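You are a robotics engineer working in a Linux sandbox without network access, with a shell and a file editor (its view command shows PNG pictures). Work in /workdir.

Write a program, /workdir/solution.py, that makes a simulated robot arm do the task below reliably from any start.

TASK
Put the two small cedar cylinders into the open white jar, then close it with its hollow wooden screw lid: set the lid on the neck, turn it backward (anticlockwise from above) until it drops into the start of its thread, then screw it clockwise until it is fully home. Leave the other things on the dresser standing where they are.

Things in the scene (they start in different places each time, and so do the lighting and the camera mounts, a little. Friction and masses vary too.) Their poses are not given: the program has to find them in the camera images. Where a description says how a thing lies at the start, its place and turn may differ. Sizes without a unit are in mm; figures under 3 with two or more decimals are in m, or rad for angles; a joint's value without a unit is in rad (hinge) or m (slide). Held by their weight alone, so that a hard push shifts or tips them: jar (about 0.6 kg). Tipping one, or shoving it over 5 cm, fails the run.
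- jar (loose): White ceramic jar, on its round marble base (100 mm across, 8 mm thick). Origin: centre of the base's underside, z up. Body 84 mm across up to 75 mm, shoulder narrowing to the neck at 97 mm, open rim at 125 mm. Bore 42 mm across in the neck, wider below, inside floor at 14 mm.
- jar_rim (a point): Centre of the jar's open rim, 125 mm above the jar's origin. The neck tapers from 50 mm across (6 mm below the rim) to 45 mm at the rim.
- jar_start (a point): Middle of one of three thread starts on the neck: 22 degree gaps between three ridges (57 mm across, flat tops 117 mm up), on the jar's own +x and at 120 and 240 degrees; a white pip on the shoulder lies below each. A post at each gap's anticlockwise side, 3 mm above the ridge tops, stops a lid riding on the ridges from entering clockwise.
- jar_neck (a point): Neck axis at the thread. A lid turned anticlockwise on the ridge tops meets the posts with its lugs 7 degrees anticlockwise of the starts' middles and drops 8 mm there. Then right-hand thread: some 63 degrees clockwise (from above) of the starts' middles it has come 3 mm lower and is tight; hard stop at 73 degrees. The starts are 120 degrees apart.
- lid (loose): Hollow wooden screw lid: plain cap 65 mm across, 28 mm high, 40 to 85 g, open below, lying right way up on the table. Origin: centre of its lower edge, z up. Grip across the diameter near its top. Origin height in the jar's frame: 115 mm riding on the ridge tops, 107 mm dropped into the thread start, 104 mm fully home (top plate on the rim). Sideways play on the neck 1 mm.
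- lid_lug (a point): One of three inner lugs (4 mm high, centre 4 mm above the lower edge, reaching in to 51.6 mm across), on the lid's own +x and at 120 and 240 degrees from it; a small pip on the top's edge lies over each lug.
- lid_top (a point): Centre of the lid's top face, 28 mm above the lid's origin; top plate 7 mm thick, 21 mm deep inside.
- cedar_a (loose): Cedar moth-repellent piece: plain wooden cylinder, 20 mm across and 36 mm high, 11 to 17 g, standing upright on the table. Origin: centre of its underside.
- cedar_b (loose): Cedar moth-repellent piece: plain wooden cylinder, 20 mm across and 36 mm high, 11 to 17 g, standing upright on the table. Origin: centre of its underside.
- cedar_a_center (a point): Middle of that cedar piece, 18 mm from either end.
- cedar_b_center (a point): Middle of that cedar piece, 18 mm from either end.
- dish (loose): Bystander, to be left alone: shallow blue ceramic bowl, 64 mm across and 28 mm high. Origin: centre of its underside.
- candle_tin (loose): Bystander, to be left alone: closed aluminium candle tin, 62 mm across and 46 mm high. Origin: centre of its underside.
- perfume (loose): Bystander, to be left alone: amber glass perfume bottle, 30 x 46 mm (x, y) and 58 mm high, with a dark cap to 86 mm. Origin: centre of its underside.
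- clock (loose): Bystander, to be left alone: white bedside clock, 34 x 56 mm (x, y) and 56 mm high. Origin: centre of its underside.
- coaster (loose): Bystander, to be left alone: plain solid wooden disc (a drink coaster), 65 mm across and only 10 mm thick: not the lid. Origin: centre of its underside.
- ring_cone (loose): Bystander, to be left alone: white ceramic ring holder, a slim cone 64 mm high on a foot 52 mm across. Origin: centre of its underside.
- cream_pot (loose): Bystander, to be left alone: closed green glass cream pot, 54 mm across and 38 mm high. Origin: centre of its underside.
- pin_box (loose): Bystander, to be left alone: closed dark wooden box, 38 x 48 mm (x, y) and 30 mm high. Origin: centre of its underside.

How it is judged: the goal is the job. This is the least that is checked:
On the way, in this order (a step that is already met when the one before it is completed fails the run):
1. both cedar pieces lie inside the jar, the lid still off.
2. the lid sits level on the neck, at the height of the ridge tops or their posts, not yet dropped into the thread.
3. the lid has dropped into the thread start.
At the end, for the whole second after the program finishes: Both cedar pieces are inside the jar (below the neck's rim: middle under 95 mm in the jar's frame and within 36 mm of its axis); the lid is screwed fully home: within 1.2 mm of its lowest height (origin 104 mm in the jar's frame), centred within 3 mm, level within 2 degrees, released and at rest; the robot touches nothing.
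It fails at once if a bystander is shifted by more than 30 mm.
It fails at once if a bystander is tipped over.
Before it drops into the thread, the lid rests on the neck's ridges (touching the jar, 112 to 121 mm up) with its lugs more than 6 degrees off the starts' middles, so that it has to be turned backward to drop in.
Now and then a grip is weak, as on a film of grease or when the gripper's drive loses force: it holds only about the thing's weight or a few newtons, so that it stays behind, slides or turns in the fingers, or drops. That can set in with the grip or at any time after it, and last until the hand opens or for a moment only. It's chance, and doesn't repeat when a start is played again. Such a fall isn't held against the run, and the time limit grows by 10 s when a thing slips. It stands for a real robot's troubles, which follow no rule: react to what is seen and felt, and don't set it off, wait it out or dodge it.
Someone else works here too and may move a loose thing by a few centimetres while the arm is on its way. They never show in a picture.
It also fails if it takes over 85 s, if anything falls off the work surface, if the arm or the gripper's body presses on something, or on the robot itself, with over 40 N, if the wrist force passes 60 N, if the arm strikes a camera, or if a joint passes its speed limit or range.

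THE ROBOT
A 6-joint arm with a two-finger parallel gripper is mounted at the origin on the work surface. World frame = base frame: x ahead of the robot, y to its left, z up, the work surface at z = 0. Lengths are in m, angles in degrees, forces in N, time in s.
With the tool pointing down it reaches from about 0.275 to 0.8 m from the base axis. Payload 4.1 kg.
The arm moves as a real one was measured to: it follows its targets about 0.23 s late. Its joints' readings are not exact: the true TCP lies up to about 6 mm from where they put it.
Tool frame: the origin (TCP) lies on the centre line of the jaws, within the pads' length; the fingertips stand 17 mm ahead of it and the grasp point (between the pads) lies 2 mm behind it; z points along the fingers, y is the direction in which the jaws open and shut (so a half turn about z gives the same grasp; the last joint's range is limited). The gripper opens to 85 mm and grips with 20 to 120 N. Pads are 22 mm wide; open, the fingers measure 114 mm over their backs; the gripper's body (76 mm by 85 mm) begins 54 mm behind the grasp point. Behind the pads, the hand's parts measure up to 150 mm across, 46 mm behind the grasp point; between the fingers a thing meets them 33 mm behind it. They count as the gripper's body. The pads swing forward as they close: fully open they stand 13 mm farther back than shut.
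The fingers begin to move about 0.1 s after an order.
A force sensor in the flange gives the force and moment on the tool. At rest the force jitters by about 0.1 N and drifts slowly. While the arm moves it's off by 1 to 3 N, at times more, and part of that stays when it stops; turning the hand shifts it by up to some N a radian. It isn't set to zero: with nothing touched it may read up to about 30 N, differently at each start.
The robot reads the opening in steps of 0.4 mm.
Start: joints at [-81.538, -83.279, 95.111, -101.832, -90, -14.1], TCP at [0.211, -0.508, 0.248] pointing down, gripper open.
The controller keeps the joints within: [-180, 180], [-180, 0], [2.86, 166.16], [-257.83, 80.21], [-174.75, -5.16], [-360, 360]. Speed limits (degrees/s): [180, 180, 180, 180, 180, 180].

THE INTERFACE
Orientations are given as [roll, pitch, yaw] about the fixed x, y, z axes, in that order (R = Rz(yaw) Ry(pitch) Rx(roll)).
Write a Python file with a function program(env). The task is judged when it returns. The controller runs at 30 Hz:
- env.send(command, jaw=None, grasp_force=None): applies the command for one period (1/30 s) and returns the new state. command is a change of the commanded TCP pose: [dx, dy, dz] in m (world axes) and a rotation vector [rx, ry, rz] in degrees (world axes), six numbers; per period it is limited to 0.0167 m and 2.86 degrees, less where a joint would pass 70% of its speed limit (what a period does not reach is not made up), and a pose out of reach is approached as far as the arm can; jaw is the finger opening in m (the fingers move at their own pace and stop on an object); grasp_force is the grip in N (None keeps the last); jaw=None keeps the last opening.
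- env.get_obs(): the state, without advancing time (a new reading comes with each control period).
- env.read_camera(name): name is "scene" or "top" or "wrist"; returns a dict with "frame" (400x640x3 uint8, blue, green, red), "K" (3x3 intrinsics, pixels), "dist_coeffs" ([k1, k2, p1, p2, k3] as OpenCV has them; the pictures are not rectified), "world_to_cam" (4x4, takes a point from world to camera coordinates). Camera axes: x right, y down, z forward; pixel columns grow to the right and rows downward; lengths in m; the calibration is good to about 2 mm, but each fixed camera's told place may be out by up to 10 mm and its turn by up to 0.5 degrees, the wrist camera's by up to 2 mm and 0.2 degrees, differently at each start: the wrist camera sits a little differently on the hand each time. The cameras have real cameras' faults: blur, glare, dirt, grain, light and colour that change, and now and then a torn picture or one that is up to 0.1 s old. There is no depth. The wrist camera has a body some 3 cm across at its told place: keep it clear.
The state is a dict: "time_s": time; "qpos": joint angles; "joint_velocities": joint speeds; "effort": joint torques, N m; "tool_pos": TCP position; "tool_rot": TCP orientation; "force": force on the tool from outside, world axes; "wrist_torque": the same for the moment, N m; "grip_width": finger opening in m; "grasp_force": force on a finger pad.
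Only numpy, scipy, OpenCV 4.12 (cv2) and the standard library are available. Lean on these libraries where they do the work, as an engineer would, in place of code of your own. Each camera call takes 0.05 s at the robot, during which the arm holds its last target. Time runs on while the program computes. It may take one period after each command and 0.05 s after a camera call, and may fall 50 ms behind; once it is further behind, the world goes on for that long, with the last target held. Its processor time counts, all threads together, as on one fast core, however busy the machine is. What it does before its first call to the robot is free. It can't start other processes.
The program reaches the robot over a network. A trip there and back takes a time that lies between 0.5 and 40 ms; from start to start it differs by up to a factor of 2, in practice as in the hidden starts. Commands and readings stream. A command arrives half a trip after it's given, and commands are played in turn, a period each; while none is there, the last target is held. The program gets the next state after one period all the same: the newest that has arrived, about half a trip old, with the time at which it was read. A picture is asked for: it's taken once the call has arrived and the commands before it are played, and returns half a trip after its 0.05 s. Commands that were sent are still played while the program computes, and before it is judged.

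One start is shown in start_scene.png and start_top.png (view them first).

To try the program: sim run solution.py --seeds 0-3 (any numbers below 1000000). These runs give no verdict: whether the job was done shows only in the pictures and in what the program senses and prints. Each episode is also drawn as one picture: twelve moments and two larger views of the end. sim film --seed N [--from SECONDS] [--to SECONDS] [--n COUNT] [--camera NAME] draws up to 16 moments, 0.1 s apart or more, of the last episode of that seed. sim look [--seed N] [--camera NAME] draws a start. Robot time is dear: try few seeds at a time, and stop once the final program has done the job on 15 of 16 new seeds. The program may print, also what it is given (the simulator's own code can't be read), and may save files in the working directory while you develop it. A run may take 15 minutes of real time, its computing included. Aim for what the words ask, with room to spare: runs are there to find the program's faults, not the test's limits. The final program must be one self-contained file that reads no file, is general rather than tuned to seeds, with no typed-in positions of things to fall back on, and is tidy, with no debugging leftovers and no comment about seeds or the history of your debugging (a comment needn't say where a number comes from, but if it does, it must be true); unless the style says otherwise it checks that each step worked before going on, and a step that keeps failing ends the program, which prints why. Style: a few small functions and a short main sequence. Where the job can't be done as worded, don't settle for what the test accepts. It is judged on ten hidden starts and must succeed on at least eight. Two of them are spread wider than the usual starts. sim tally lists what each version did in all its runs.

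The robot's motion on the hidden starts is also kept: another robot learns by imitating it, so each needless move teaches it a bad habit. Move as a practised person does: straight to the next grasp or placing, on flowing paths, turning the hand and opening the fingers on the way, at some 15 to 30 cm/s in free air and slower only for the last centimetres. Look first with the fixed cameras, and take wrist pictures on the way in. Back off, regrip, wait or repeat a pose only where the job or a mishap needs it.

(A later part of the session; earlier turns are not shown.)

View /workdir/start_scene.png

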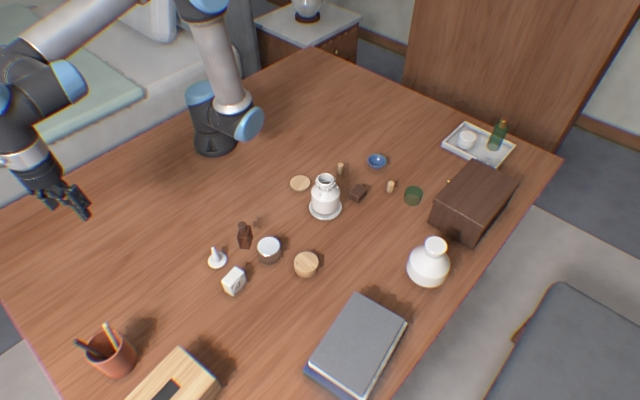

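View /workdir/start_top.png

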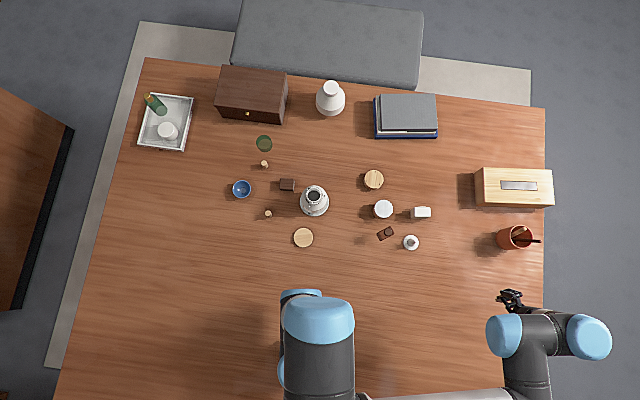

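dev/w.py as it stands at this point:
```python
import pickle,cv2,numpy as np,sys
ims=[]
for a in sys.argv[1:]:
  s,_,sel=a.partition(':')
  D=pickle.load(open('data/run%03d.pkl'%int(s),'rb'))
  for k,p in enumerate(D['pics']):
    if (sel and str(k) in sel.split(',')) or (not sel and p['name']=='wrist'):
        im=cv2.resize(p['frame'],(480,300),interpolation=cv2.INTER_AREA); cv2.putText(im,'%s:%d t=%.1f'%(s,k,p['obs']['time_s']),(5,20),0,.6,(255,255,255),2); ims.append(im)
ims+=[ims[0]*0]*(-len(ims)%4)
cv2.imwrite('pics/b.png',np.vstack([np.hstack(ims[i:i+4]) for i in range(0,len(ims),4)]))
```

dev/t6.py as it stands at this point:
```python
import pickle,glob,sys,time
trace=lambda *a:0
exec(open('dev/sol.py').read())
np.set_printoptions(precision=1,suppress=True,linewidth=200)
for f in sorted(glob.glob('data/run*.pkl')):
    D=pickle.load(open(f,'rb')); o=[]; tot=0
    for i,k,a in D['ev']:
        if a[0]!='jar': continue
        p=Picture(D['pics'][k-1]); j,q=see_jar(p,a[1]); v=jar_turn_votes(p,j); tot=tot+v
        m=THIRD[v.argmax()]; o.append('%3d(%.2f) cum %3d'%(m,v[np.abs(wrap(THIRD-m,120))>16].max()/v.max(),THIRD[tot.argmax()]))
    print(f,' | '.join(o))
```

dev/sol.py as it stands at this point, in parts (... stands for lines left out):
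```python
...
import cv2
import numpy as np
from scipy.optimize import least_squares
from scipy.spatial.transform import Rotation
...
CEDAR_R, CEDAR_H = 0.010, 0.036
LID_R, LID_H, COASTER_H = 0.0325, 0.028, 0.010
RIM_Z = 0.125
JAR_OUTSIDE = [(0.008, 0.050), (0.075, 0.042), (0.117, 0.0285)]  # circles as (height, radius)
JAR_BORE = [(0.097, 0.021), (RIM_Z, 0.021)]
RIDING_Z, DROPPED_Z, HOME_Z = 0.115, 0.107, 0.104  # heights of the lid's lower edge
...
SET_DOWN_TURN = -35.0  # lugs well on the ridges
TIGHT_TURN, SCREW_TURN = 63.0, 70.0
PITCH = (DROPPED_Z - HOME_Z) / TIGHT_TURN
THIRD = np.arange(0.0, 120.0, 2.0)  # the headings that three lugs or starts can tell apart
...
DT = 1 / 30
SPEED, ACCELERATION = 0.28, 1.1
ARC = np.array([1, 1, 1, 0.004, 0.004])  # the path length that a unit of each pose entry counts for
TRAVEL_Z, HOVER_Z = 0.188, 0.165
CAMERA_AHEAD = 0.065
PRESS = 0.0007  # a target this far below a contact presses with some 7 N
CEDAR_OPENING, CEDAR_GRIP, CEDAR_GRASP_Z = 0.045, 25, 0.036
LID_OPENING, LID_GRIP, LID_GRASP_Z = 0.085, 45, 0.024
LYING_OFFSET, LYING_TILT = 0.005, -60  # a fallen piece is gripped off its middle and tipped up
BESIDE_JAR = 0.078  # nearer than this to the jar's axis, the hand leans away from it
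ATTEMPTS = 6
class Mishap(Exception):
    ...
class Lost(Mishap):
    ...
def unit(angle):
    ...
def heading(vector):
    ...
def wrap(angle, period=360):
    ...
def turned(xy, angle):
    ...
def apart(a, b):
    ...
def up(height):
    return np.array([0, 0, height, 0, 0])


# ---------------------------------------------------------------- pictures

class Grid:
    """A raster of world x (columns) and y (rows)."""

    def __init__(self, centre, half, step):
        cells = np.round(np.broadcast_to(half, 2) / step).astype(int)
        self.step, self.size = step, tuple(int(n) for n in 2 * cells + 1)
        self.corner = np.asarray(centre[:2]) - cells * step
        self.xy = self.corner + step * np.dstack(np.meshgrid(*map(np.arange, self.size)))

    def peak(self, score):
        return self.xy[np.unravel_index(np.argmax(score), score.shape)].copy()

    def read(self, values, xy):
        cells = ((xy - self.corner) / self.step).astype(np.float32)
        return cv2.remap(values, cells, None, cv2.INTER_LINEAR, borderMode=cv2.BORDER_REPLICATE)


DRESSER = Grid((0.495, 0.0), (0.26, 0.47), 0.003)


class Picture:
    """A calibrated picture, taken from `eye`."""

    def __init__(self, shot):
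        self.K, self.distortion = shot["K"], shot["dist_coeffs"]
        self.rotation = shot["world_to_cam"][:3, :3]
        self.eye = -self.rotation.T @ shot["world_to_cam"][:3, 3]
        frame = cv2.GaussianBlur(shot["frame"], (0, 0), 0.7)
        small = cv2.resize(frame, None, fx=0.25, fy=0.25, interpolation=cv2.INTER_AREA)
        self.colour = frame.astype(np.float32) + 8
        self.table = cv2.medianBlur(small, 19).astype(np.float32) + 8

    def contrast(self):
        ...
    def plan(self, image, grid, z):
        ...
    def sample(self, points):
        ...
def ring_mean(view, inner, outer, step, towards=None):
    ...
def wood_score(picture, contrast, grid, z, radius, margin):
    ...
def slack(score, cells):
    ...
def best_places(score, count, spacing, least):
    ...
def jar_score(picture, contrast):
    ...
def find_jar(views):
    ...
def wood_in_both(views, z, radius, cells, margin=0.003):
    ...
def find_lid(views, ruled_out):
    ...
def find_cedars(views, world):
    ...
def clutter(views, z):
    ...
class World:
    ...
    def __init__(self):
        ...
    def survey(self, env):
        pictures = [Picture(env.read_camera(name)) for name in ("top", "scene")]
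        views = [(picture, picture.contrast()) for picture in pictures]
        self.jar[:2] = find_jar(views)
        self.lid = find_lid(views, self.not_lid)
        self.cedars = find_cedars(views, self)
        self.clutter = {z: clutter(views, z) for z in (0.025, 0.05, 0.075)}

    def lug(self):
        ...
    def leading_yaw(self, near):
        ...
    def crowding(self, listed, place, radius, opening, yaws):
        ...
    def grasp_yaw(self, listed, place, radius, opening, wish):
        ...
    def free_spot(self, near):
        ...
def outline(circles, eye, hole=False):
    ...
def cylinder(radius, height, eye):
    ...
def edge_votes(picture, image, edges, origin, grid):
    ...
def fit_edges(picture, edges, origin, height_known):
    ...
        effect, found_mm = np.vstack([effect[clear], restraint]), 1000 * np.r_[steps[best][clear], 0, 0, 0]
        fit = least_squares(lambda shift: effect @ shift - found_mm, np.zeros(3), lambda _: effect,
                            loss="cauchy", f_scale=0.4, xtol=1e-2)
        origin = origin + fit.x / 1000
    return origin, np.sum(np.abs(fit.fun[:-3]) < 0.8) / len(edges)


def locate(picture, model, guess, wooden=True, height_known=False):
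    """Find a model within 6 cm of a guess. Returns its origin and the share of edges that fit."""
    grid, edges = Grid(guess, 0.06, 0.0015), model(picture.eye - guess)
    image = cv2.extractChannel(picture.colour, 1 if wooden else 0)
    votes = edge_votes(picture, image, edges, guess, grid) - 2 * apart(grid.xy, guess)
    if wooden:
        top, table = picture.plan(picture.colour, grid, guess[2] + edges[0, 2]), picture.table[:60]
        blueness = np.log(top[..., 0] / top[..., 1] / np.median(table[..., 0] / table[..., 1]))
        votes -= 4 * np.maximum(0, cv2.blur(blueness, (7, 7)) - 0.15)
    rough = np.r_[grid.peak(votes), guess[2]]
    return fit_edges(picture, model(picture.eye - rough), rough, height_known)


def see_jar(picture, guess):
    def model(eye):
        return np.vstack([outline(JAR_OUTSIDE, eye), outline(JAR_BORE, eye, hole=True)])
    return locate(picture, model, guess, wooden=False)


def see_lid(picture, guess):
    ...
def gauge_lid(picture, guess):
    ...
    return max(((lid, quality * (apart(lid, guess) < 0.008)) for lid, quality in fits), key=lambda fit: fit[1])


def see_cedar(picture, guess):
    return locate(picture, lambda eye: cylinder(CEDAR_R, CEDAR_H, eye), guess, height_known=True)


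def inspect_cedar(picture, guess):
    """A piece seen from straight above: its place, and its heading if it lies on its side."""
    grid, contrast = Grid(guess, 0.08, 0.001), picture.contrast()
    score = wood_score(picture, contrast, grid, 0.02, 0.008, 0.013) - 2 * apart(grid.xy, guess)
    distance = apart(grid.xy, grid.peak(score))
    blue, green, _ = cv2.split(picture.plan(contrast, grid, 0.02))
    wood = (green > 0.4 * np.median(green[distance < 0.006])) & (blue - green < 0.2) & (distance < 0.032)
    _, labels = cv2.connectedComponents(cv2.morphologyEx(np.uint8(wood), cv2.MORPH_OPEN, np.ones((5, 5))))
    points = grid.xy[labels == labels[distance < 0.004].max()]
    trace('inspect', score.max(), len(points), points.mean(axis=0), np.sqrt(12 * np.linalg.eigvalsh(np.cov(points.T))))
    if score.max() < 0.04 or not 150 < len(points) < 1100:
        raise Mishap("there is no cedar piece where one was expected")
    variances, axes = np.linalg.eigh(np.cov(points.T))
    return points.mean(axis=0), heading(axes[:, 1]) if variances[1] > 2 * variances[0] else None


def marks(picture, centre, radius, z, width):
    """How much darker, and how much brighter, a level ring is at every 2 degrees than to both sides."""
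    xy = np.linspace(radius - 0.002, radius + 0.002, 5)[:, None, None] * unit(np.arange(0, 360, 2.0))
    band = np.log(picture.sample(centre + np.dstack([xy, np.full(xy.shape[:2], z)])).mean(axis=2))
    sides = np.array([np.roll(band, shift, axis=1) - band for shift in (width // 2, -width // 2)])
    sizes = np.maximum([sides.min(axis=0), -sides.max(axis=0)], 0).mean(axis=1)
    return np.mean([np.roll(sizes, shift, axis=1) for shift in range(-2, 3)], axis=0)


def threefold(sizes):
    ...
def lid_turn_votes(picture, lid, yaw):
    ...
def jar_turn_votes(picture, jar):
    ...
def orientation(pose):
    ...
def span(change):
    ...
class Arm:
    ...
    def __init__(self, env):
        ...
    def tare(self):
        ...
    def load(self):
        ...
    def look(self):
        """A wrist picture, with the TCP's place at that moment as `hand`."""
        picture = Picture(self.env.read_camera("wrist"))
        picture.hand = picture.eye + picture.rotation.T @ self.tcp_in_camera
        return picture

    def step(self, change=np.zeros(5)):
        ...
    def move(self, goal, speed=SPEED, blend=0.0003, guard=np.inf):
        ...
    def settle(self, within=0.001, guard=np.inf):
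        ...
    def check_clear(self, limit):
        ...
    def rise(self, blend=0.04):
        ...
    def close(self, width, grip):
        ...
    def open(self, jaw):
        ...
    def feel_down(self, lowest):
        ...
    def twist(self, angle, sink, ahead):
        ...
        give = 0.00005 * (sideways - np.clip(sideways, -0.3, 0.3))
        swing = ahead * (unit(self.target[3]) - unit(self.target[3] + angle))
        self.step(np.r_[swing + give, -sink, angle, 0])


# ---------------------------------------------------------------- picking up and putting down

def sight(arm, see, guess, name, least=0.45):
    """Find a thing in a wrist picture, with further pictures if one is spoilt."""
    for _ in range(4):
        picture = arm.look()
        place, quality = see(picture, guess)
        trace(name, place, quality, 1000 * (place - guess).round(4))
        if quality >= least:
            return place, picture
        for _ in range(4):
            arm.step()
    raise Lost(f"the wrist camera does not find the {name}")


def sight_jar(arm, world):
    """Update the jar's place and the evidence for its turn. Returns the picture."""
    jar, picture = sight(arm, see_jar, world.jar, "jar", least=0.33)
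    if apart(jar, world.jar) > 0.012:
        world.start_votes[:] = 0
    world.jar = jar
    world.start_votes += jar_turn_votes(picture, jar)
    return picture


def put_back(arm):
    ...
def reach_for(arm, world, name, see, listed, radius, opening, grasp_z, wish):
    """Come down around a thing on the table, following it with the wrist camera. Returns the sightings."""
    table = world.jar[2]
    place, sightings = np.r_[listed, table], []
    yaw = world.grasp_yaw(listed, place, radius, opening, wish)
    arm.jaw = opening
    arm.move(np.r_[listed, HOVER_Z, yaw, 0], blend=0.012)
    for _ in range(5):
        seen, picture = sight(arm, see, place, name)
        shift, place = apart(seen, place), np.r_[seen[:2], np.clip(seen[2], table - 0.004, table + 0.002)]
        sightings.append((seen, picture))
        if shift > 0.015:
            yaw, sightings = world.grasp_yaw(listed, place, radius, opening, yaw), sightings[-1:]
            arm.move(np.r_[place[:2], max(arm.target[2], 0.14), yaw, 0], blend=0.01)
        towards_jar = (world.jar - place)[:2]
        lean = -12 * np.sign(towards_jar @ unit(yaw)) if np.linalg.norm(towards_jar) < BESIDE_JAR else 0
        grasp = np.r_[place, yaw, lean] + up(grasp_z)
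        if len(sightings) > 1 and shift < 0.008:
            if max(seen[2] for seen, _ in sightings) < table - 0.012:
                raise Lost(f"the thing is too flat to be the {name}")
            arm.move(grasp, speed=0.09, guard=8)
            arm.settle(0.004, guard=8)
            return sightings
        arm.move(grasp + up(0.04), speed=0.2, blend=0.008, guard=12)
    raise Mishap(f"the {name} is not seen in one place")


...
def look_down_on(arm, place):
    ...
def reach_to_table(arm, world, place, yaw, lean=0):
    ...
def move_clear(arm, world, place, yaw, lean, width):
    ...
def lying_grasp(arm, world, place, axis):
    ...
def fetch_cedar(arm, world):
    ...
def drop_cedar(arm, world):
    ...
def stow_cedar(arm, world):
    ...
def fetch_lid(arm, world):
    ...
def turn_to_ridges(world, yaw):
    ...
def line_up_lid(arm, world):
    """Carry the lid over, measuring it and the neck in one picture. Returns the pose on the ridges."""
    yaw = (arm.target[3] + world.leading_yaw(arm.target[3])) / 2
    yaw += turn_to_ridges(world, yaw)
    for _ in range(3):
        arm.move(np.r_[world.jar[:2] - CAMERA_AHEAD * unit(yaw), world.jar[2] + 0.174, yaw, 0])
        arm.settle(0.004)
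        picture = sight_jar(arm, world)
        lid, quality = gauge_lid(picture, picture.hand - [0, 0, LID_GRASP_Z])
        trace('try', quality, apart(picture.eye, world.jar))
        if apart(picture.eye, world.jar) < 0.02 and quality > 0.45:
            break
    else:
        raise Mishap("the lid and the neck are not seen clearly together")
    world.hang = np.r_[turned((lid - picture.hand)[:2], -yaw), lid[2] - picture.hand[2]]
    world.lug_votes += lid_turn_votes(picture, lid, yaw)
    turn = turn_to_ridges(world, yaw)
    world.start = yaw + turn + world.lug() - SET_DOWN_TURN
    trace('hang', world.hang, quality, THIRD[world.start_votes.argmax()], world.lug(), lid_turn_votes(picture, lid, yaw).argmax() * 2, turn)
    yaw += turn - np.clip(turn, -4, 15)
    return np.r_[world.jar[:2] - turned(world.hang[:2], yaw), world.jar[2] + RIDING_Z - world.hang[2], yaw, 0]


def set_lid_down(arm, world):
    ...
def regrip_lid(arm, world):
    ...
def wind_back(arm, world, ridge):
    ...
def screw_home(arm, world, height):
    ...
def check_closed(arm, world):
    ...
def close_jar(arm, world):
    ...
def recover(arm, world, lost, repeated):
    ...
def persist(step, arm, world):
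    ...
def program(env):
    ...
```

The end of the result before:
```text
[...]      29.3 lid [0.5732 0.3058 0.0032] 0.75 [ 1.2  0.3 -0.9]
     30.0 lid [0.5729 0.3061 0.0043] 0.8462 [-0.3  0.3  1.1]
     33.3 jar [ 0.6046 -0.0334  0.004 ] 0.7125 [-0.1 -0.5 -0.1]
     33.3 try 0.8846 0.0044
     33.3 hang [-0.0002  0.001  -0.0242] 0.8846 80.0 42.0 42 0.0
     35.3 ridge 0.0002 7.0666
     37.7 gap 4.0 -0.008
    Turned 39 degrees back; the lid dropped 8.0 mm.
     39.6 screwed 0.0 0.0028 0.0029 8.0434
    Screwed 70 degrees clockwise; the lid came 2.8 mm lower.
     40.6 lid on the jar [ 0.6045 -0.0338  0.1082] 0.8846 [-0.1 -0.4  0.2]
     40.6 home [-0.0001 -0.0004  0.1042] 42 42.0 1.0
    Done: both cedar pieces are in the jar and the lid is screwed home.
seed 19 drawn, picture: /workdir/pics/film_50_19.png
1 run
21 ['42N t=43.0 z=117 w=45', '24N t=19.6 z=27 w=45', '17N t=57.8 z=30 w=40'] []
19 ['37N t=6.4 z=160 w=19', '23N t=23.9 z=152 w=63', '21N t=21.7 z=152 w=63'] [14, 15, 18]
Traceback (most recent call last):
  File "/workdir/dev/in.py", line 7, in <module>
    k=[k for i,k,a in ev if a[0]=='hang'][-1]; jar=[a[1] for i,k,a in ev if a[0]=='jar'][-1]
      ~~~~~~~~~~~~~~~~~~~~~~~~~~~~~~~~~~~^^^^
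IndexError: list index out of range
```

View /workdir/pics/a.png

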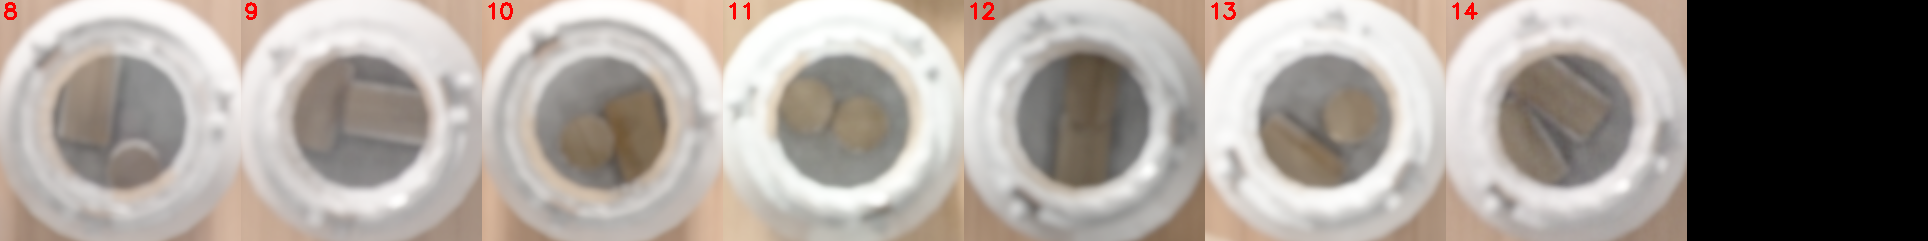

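```bash
cd /workdir; python3 - <<'E'
import pickle
D=pickle.load(open('data/run021.pkl','rb')); print([(k-1,a[0]) for i,k,a in D['ev'] if a[0]=='inspect'])
E
python3 dev/w.py 21:5,10,11,13,17,20,22,23,24,28,32,33
```

View /workdir/pics/b.png

```text
[(5, 'inspect'), (10, 'inspect'), (11, 'inspect'), (24, 'inspect'), (33, 'inspect'), (34, 'inspect'), (35, 'inspect')]
```

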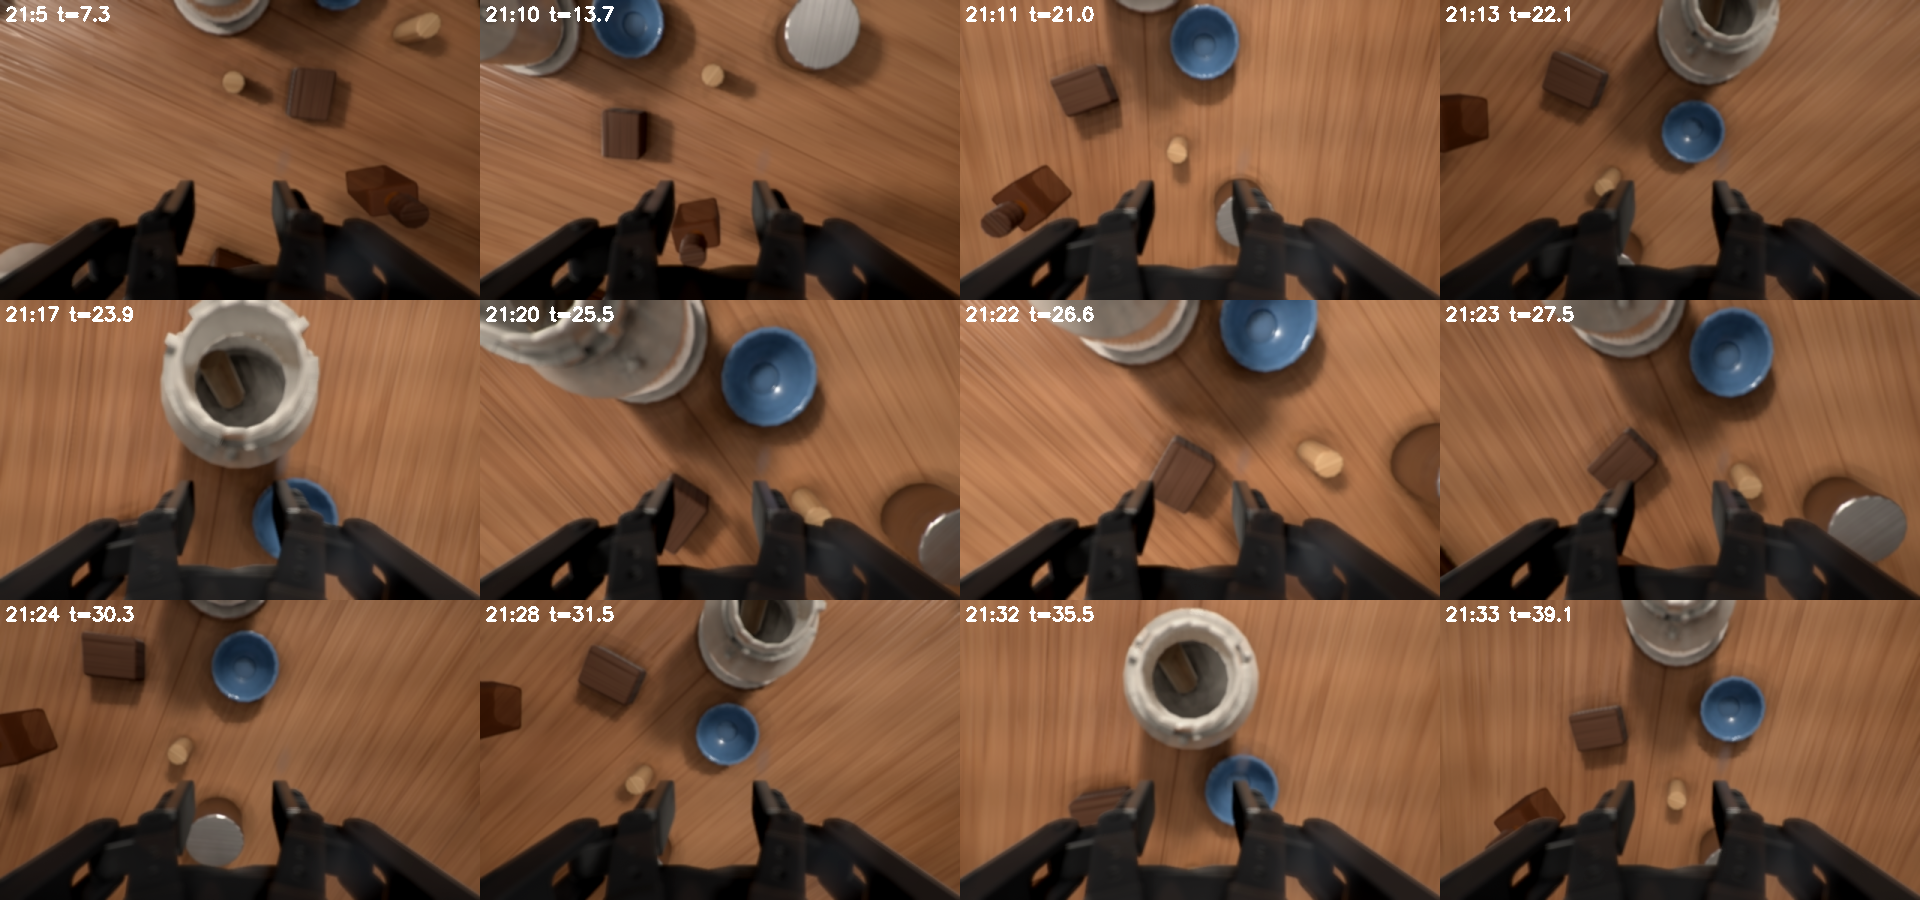

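```bash
cd /workdir; python3 - <<'E'
s=open('dev/sol.py').read()
def R(a,b,n=1):
    global s
    assert s.count(a)==n,(a,s.count(a)); s=s.replace(a,b)
R('''    """A calibrated picture, taken from `eye`."""

    def __init__(self, shot):''','''    """A calibrated picture, taken from `eye`. The table's colour is the median over 19 by 19 blocks."""

    def __init__(self, shot, block):''')
R("fx=0.25, fy=0.25","fx=1 / block, fy=1 / block")
R("Picture(env.read_camera(name))","Picture(env.read_camera(name), block=4)")
R('Picture(self.env.read_camera("wrist"))','Picture(self.env.read_camera("wrist"), block=16)')
R("picture.table[:60]","picture.table[:12]")
open('dev/sol.py','w').write(s)
E
cat > dev/t9.py <<'E'
import pickle,glob
T=[]
trace=lambda *a:T.append(a)
src=open('dev/sol.py').read().replace("    rough = np.r_[grid.peak(votes), guess[2]]\n","    rough = np.r_[grid.peak(votes), guess[2]]; T.append(votes.max()+2*apart(rough,guess))\n")
exec(src)
np.set_printoptions(precision=2,suppress=True,linewidth=200)
rng=np.random.default_rng(0)
R={n:([],[]) for n in('cedar piece','lid','jar')}; I=[]
def pale(p,pos,z,r):
    g=Grid(pos,r,.002); return p.plan(p.contrast(),g,pos[2]+z)[apart(g.xy,pos)<r*.7].mean(0)
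for f in sorted(glob.glob('data/run*.pkl')):
    D=pickle.load(open(f,'rb')); s=int(f[-7:-4])
    for i,k,a in D['ev']:
        if a[0] in R and not(s==21 and k>10):
            see={'cedar piece':see_cedar,'lid':see_lid,'jar':see_jar}[a[0]]; p=Picture(D['pics'][k-1],16)
            r,q=see(p,a[1]); zr={'cedar piece':(.036,.01),'lid':(.028,.03),'jar':(.075,.04)}[a[0]]; c=pale(p,r,*zr); R[a[0]][0].append((q,T[-1],c[1],c[1]-c[2],c[0]-c[1],s,k-1))
            for _ in range(3):
                g=a[1]+np.r_[unit(rng.uniform(0,360))*rng.uniform(.1,.16),0]
                r2,q=see(p,g); c=pale(p,r2,*zr)
                if apart(r2,r)>.02: R[a[0]][1].append((q,T[-1],c[1],c[1]-c[2],c[0]-c[1],s,k-1))
pickle.dump(R,open('data/stats.pk','wb'))
for n,(t,f) in R.items():
    t=np.array(t); f=np.array(f); print(n,len(t),len(f)); print(' true pct 0,3,10,50,100\n',np.percentile(t[:,:5],[0,3,10,50,100],axis=0).T); print(' lowest',t[np.argsort(t[:,1])[:5]]); print(' false by vote\n',f[np.argsort(-f[:,1])[:22]])
E
python3 dev/t9.py
```

```text
cedar piece 70 210
 true pct 0,3,10,50,100
 [[ 0.4   0.48  0.54  0.73  0.96]
 [ 0.4   0.55  0.73  0.84  1.  ]
 [-0.22  0.28  0.33  0.49  0.66]
 [ 0.05  0.06  0.1   0.14  0.27]
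 [-0.13 -0.09 -0.02  0.01  0.18]]
 lowest [[ 0.46  0.4  -0.22  0.14  0.11 19.    8.  ]
 [ 0.48  0.46  0.38  0.11  0.04  3.    3.  ]
 [ 0.48  0.54  0.37  0.22  0.13 11.    3.  ]
 [ 0.54  0.68  0.52  0.12 -0.    8.    7.  ]
 [ 0.67  0.7   0.59  0.06 -0.13 21.    3.  ]]
 false by vote
 [[ 0.46  0.66  1.43 -0.09 -0.31 14.    4.  ]
 [ 0.43  0.63  1.61 -0.07 -0.12  5.    4.  ]
 [ 0.52  0.62 -0.47  0.07  0.08 21.    3.  ]
 [ 0.43  0.61  0.09 -0.07 -0.09  0.    3.  ]
 [ 0.39  0.6   0.79 -0.09 -0.15 21.    4.  ]
 [ 0.46  0.58  0.21 -0.07 -0.11 14.    4.  ]
 [ 0.42  0.58  1.26 -0.05  0.05  5.    8.  ]
 [ 0.54  0.58  0.06  0.08 -0.   19.    4.  ]
 [ 0.4   0.57 -1.09 -0.06 -0.04 10.    4.  ]
 [ 0.33  0.57  1.24  0.14  0.03  8.    8.  ]
 [ 0.35  0.56  0.62  0.19  0.02  1.    2.  ]
 [ 0.56  0.56 -0.32 -0.12 -0.14  4.    8.  ]
 [ 0.51  0.56  0.26 -0.12 -0.19  8.    7.  ]
 [ 0.35  0.55  0.62  0.19  0.02  1.    2.  ]
 [ 0.44  0.54  1.1  -0.13 -0.23 21.    3.  ]
 [ 0.44  0.54  0.98 -0.15 -0.14  7.    8.  ]
 [ 0.48  0.53  1.25 -0.19 -0.24  7.    4.  ]
 [ 0.5   0.52 -0.79  0.09  0.05  5.    3.  ]
 [ 0.55  0.52 -0.88  0.08  0.09  5.    7.  ]
 [ 0.44  0.51 -0.25  0.01 -0.01  1.    3.  ]
 [ 0.44  0.51  0.33  0.12  0.02 11.    9.  ]
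 [ 0.5   0.51  1.25 -0.19 -0.24  7.    4.  ]]
lid 46 138
 true pct 0,3,10,50,100
 [[ 0.62  0.63  0.67  0.78  0.98]
 [ 0.18  0.72  0.83  0.95  1.  ]
 [ 0.16  0.23  0.28  0.44  0.6 ]
 [ 0.05  0.07  0.09  0.15  0.26]
 [-0.04 -0.03 -0.02  0.02  0.25]]
 lowest [[ 0.75  0.18  0.16  0.16  0.25  0.    8.  ]
 [ 0.77  0.7   0.48  0.19  0.04  2.   12.  ]
 [ 0.88  0.75  0.2   0.2   0.22  0.    9.  ]
 [ 0.67  0.83  0.43  0.18  0.04 16.    3.  ]
 [ 0.77  0.83  0.46  0.11 -0.03 18.    3.  ]]
 false by vote
 [[ 0.97  0.68  0.44  0.13  0.02  5.   11.  ]
 [ 0.63  0.57  0.12  0.26  0.25  1.    8.  ]
 [ 0.65  0.56  0.12  0.26  0.25  1.    8.  ]
 [ 0.5   0.53  0.49  0.02  0.02 10.   12.  ]
 [ 0.46  0.5   0.43  0.14 -0.04 10.   11.  ]
 [ 0.42  0.49  0.64 -0.14 -0.18  3.   12.  ]
 [ 0.52  0.47  0.51  0.02  0.01 10.   12.  ]
 [ 0.42  0.44  0.44  0.05 -0.09  3.   12.  ]
 [ 0.44  0.44  0.44  0.05 -0.09  3.   12.  ]
 [ 0.38  0.44  0.68 -0.2   0.07  4.   11.  ]
 [ 0.41  0.43  0.34 -0.07 -0.03  8.   12.  ]
 [ 0.4   0.43  0.65 -0.05 -0.09  5.   11.  ]
 [ 0.35  0.42  0.64 -0.1  -0.08  9.   11.  ]
 [ 0.37  0.41  0.64 -0.1  -0.08  9.   11.  ]
 [ 0.63  0.4  -0.22  0.19  0.22  6.   11.  ]
 [ 0.42  0.38  0.55 -0.17 -0.18  6.   12.  ]
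 [ 0.29  0.38  0.56 -0.01 -0.15  0.    8.  ]
 [ 0.23  0.38  0.59 -0.02 -0.16  0.    8.  ]
 [ 0.5   0.37  0.55 -0.17 -0.18  6.   12.  ]
 [ 0.46  0.37  0.45 -0.14 -0.08  7.   11.  ]
 [ 0.37  0.37  0.05 -0.01 -0.02 17.    3.  ]
 [ 0.42  0.37 -0.7  -0.12 -0.21  4.   12.  ]]
jar 85 255
 true pct 0,3,10,50,100
 [[ 0.4   0.45  0.5   0.62  0.8 ]
 [ 0.53  0.58  0.65  0.79  1.  ]
 [-0.54 -0.43 -0.27  0.05  0.52]
 [ 0.07  0.11  0.14  0.22  0.35]
 [ 0.03  0.1   0.12  0.19  0.37]]
 lowest [[ 0.62  0.53  0.44  0.19  0.14  3.    6.  ]
 [ 0.59  0.54  0.52  0.22  0.11  1.    4.  ]
 [ 0.61  0.57  0.2   0.17  0.18  6.    9.  ]
 [ 0.56  0.59 -0.18  0.1   0.13 10.    9.  ]
 [ 0.55  0.61  0.39  0.23  0.19  2.    5.  ]]
 false by vote
 [[ 0.4   0.43  0.29  0.12  0.13  4.   10.  ]
 [ 0.34  0.42  0.32  0.08 -0.02 12.   17.  ]
 [ 0.31  0.4   0.08  0.15  0.14 12.    9.  ]
 [ 0.42  0.4   0.34  0.1   0.1   4.    6.  ]
 [ 0.51  0.39  0.35  0.1   0.1   4.    6.  ]
 [ 0.28  0.37  0.43  0.06 -0.04  3.   14.  ]
 [ 0.29  0.37  0.44  0.06 -0.04  3.   14.  ]
 [ 0.32  0.36  0.12  0.   -0.07 13.    9.  ]
 [ 0.45  0.35  0.02  0.23  0.2  10.   10.  ]
 [ 0.43  0.35  0.09 -0.   -0.01  5.   10.  ]
 [ 0.33  0.35  0.16  0.05 -0.02 16.    9.  ]
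 [ 0.3   0.35  0.33  0.08 -0.05  1.   10.  ]
 [ 0.34  0.34  0.4   0.09  0.02 19.   18.  ]
 [ 0.38  0.34  0.18  0.05 -0.01 10.    6.  ]
 [ 0.34  0.34  0.58  0.04 -0.07  2.   13.  ]
 [ 0.22  0.33  0.58  0.04 -0.07  2.   13.  ]
 [ 0.38  0.33  0.65  0.2   0.19  5.    5.  ]
 [ 0.38  0.33  0.33  0.07 -0.02 13.   18.  ]
 [ 0.41  0.32 -0.03 -0.04  0.02  1.    7.  ]
 [ 0.38  0.32 -0.26  0.07  0.01  6.   10.  ]
 [ 0.43  0.32  0.06  0.01  0.01 19.   18.  ]
 [ 0.57  0.32  0.01  0.02  0.02 14.   14.  ]]
```

```bash
cd /workdir; python3 - <<'E'
s=open('dev/sol.py').read()
def R(a,b,n=1):
    global s
    assert s.count(a)==n,(a,s.count(a)); s=s.replace(a,b)
def between(a,b,new):
    global s
    i=s.index(a); j=s.index(b,i); s=s[:i]+new+s[j:]
between("def locate(","def see_jar",'''def off_colour(picture, grid, z):
    """How far each place is from pale wood, which is yellower than the table and hardly bluer."""
    view = cv2.blur(picture.plan(picture.colour, grid, z), (7, 7))
    blue, green, red = cv2.split(np.log(view / np.median(picture.table[:12], axis=(0, 1))))
    unsaturated = view[..., 1] < 250
    return np.maximum(0, blue - green - 0.15) * unsaturated + np.maximum(0, red - green + 0.03)


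def locate(picture, model, guess, wooden=True, height_known=False):
    """Find a model within 6 cm of a guess. Returns its origin and a quality from 0 to 1."""
    grid, edges = Grid(guess, 0.06, 0.0015), model(picture.eye - guess)
    votes = edge_votes(picture, cv2.extractChannel(picture.colour, 1 if wooden else 0), edges, guess, grid)
    if wooden:
        votes -= 4 * off_colour(picture, grid, guess[2] + edges[:, 2].max())
    ranking = votes - 2 * apart(grid.xy, guess)
    rough = np.r_[grid.peak(ranking), guess[2]]
    origin, fitting = fit_edges(picture, model(picture.eye - rough), rough, height_known)
    return origin, (fitting + votes.flat[ranking.argmax()]) / 2


''')
between("def inspect_cedar(","def marks(",'''def inspect_cedar(picture, guess):
    """A piece seen from straight above: its place, and its heading if it lies on its side."""
    grid, contrast = Grid(guess, 0.08, 0.001), picture.contrast()
    wrong = off_colour(picture, grid, 0.02)
    score = wood_score(picture, contrast, grid, 0.02, 0.008, 0.013) - 4 * wrong - 3 * apart(grid.xy, guess)
    distance, green = apart(grid.xy, grid.peak(score)), picture.plan(contrast[..., 1], grid, 0.02)
    level = 0.45 * np.median(green[distance < 0.006]) + 0.55 * np.median(green[abs(distance - 0.03) < 0.005])
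    wood = np.uint8((green > level) & (wrong < 0.05) & (distance < 0.032))
    _, labels = cv2.connectedComponents(cv2.morphologyEx(wood, cv2.MORPH_OPEN, np.ones((5, 5))))
    points = grid.xy[labels == labels[distance < 0.004].max()]
    variances, axes = np.linalg.eigh(np.cov(points.T))
    width, length = np.sqrt(12 * variances)
    trace('inspect', score.max(), points.mean(axis=0), width, length)
    if score.max() < 0.1 or not (0.009 < width < 0.023 and 0.014 < length < 0.042):
        raise Mishap("there is no cedar piece where one was expected")
    return points.mean(axis=0), heading(axes[:, 1]) if length > 0.027 else None


''')
R("name, least=0.45)","name, least=0.58)"); R("least=0.33","least=0.46")
R("and quality > 0.45","and quality > 0.5")
R('''        sightings.append((seen, picture))
''','''        if apart(seen, listed) > 0.08:
            break
        sightings.append((seen, picture))
''')
R('''    raise Mishap(f"the {name} is not seen in one place")''','''    raise Lost(f"the {name} is not seen in one place")''')
R('''            if max(seen[2] for seen, _ in sightings) < table - 0.012:
                raise Lost(f"the thing is too flat to be the {name}")''','''            if min(abs(seen[2] - table) for seen, _ in sightings) > 0.012:
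                raise Lost(f"the thing has the wrong height for the {name}")''')
open('dev/sol.py','w').write(s)
E
cat > dev/t9.py <<'E'
import pickle,glob
T=[]
trace=lambda *a:T.append(a)
exec(open('dev/sol.py').read())
np.set_printoptions(precision=3,suppress=True,linewidth=200)
rng=np.random.default_rng(0)
R={n:([],[],[]) for n in('cedar piece','lid','jar')}
for f in sorted(glob.glob('data/run*.pkl')):
    D=pickle.load(open(f,'rb')); s=int(f[-7:-4])
    for i,k,a in D['ev']:
        if a[0]=='inspect':
            p=Picture(D['pics'][k-1],16)
            try: r=inspect_cedar(p,p.eye[:2])
            except Mishap as m: r='none'
            print(s,k-1,'was',a[3] if len(a)==5 and np.ndim(a[3]) else a[2],np.r_[T[-1][1],T[-1][3:]],r)
        if a[0] in R and not(s==21 and k>10):
            see={'cedar piece':see_cedar,'lid':see_lid,'jar':see_jar}[a[0]]; p=Picture(D['pics'][k-1],16)
            r,q=see(p,a[1]); R[a[0]][0].append((q,s,k-1))
            for _ in range(2):
                r2,q=see(p,a[1]+np.r_[unit(rng.uniform(0,360))*rng.uniform(.1,.16),0])
                if apart(r2,r)>.02: R[a[0]][1].append((q,s,k-1))
                r2,q=see(p,a[1]+np.r_[unit(rng.uniform(0,360))*.045,0])
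                if apart(r2,r)>.004: R[a[0]][2].append((q,s,k-1))
for n,(t,f,w) in R.items():
    print(n,len(t),'\n true',np.array(sorted(t)[:7]).tolist().__repr__()[:0],[('%.2f'%q,s,k) for q,s,k in sorted(t)[:7]],'\n false',[('%.2f'%q,s,k) for q,s,k in sorted(f)[::-1][:7]],'\n misled',[('%.2f'%q,s,k) for q,s,k in w])
E
python3 dev/t9.py
```

```text
12 7 was [ 0.607 -0.076] [0.618 0.015 0.036] (array([ 0.607, -0.075]), np.float64(155.79789343145984))
12 10 was [0.514 0.351] [0.455 0.018 0.018] (array([0.514, 0.35 ]), None)
13 7 was [ 0.545 -0.124] [0.567 0.016 0.035] (array([ 0.545, -0.124]), np.float64(-157.01197774374495))
13 8 was [ 0.467 -0.157] [0.227 0.016 0.036] (array([ 0.466, -0.158]), np.float64(-156.58486137312497))
13 11 was [0.435 0.166] [0.265 0.017 0.018] (array([0.435, 0.166]), None)
14 7 was [0.674 0.097] [0.492 0.013 0.034] (array([0.672, 0.096]), np.float64(-148.96277278910534))
14 8 was [0.537 0.077] [0.529 0.014 0.036] (array([0.538, 0.077]), np.float64(-153.21296519701096))
14 11 was [0.675 0.186] [0.278 0.018 0.018] (array([0.675, 0.186]), None)
21 5 was [0.562 0.127] [0.339 0.017 0.018] (array([0.562, 0.127]), None)
21 10 was [0.434 0.192] [0.354 0.017 0.018] (array([0.45, 0.26]), None)
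21 11 was [0.428 0.169] [0.149 0.017 0.018] (array([0.453, 0.261]), None)
21 24 was [0.428 0.168] [-0.065  0.027  0.039] none
21 33 was [0.483 0.068] [-0.108  0.027  0.039] none
21 34 was [0.492 0.118] [-0.204  0.016  0.022] none
21 35 was [0.474 0.126] [-0.187  0.007  0.058] none
cedar piece 70 
 true  [('0.43', 19, 8), ('0.47', 3, 3), ('0.51', 11, 3), ('0.61', 8, 7), ('0.61', 1, 2), ('0.65', 12, 3), ('0.66', 3, 8)] 
 false [('0.56', 21, 3), ('0.56', 19, 4), ('0.54', 13, 12), ('0.53', 5, 7), ('0.53', 13, 12), ('0.52', 8, 3), ('0.50', 10, 4)] 
 misled [('0.81', 7, 3)]
lid 46 
 true  [('0.67', 0, 8), ('0.73', 2, 12), ('0.74', 19, 12), ('0.75', 16, 3), ('0.75', 9, 11), ('0.76', 16, 7), ('0.77', 11, 12)] 
 false [('0.83', 5, 11), ('0.63', 9, 11), ('0.56', 19, 12), ('0.55', 6, 12), ('0.53', 5, 12), ('0.51', 14, 17), ('0.48', 1, 8)] 
 misled []
jar 85 
 true  [('0.56', 5, 9), ('0.57', 1, 4), ('0.57', 0, 4), ('0.58', 3, 6), ('0.58', 7, 9), ('0.58', 10, 9), ('0.58', 2, 5)] 
 false [('0.42', 4, 10), ('0.40', 10, 10), ('0.40', 5, 10), ('0.39', 11, 6), ('0.39', 4, 9), ('0.38', 4, 9), ('0.38', 21, 8)] 
 misled [('0.41', 7, 10), ('0.47', 9, 5)]
```

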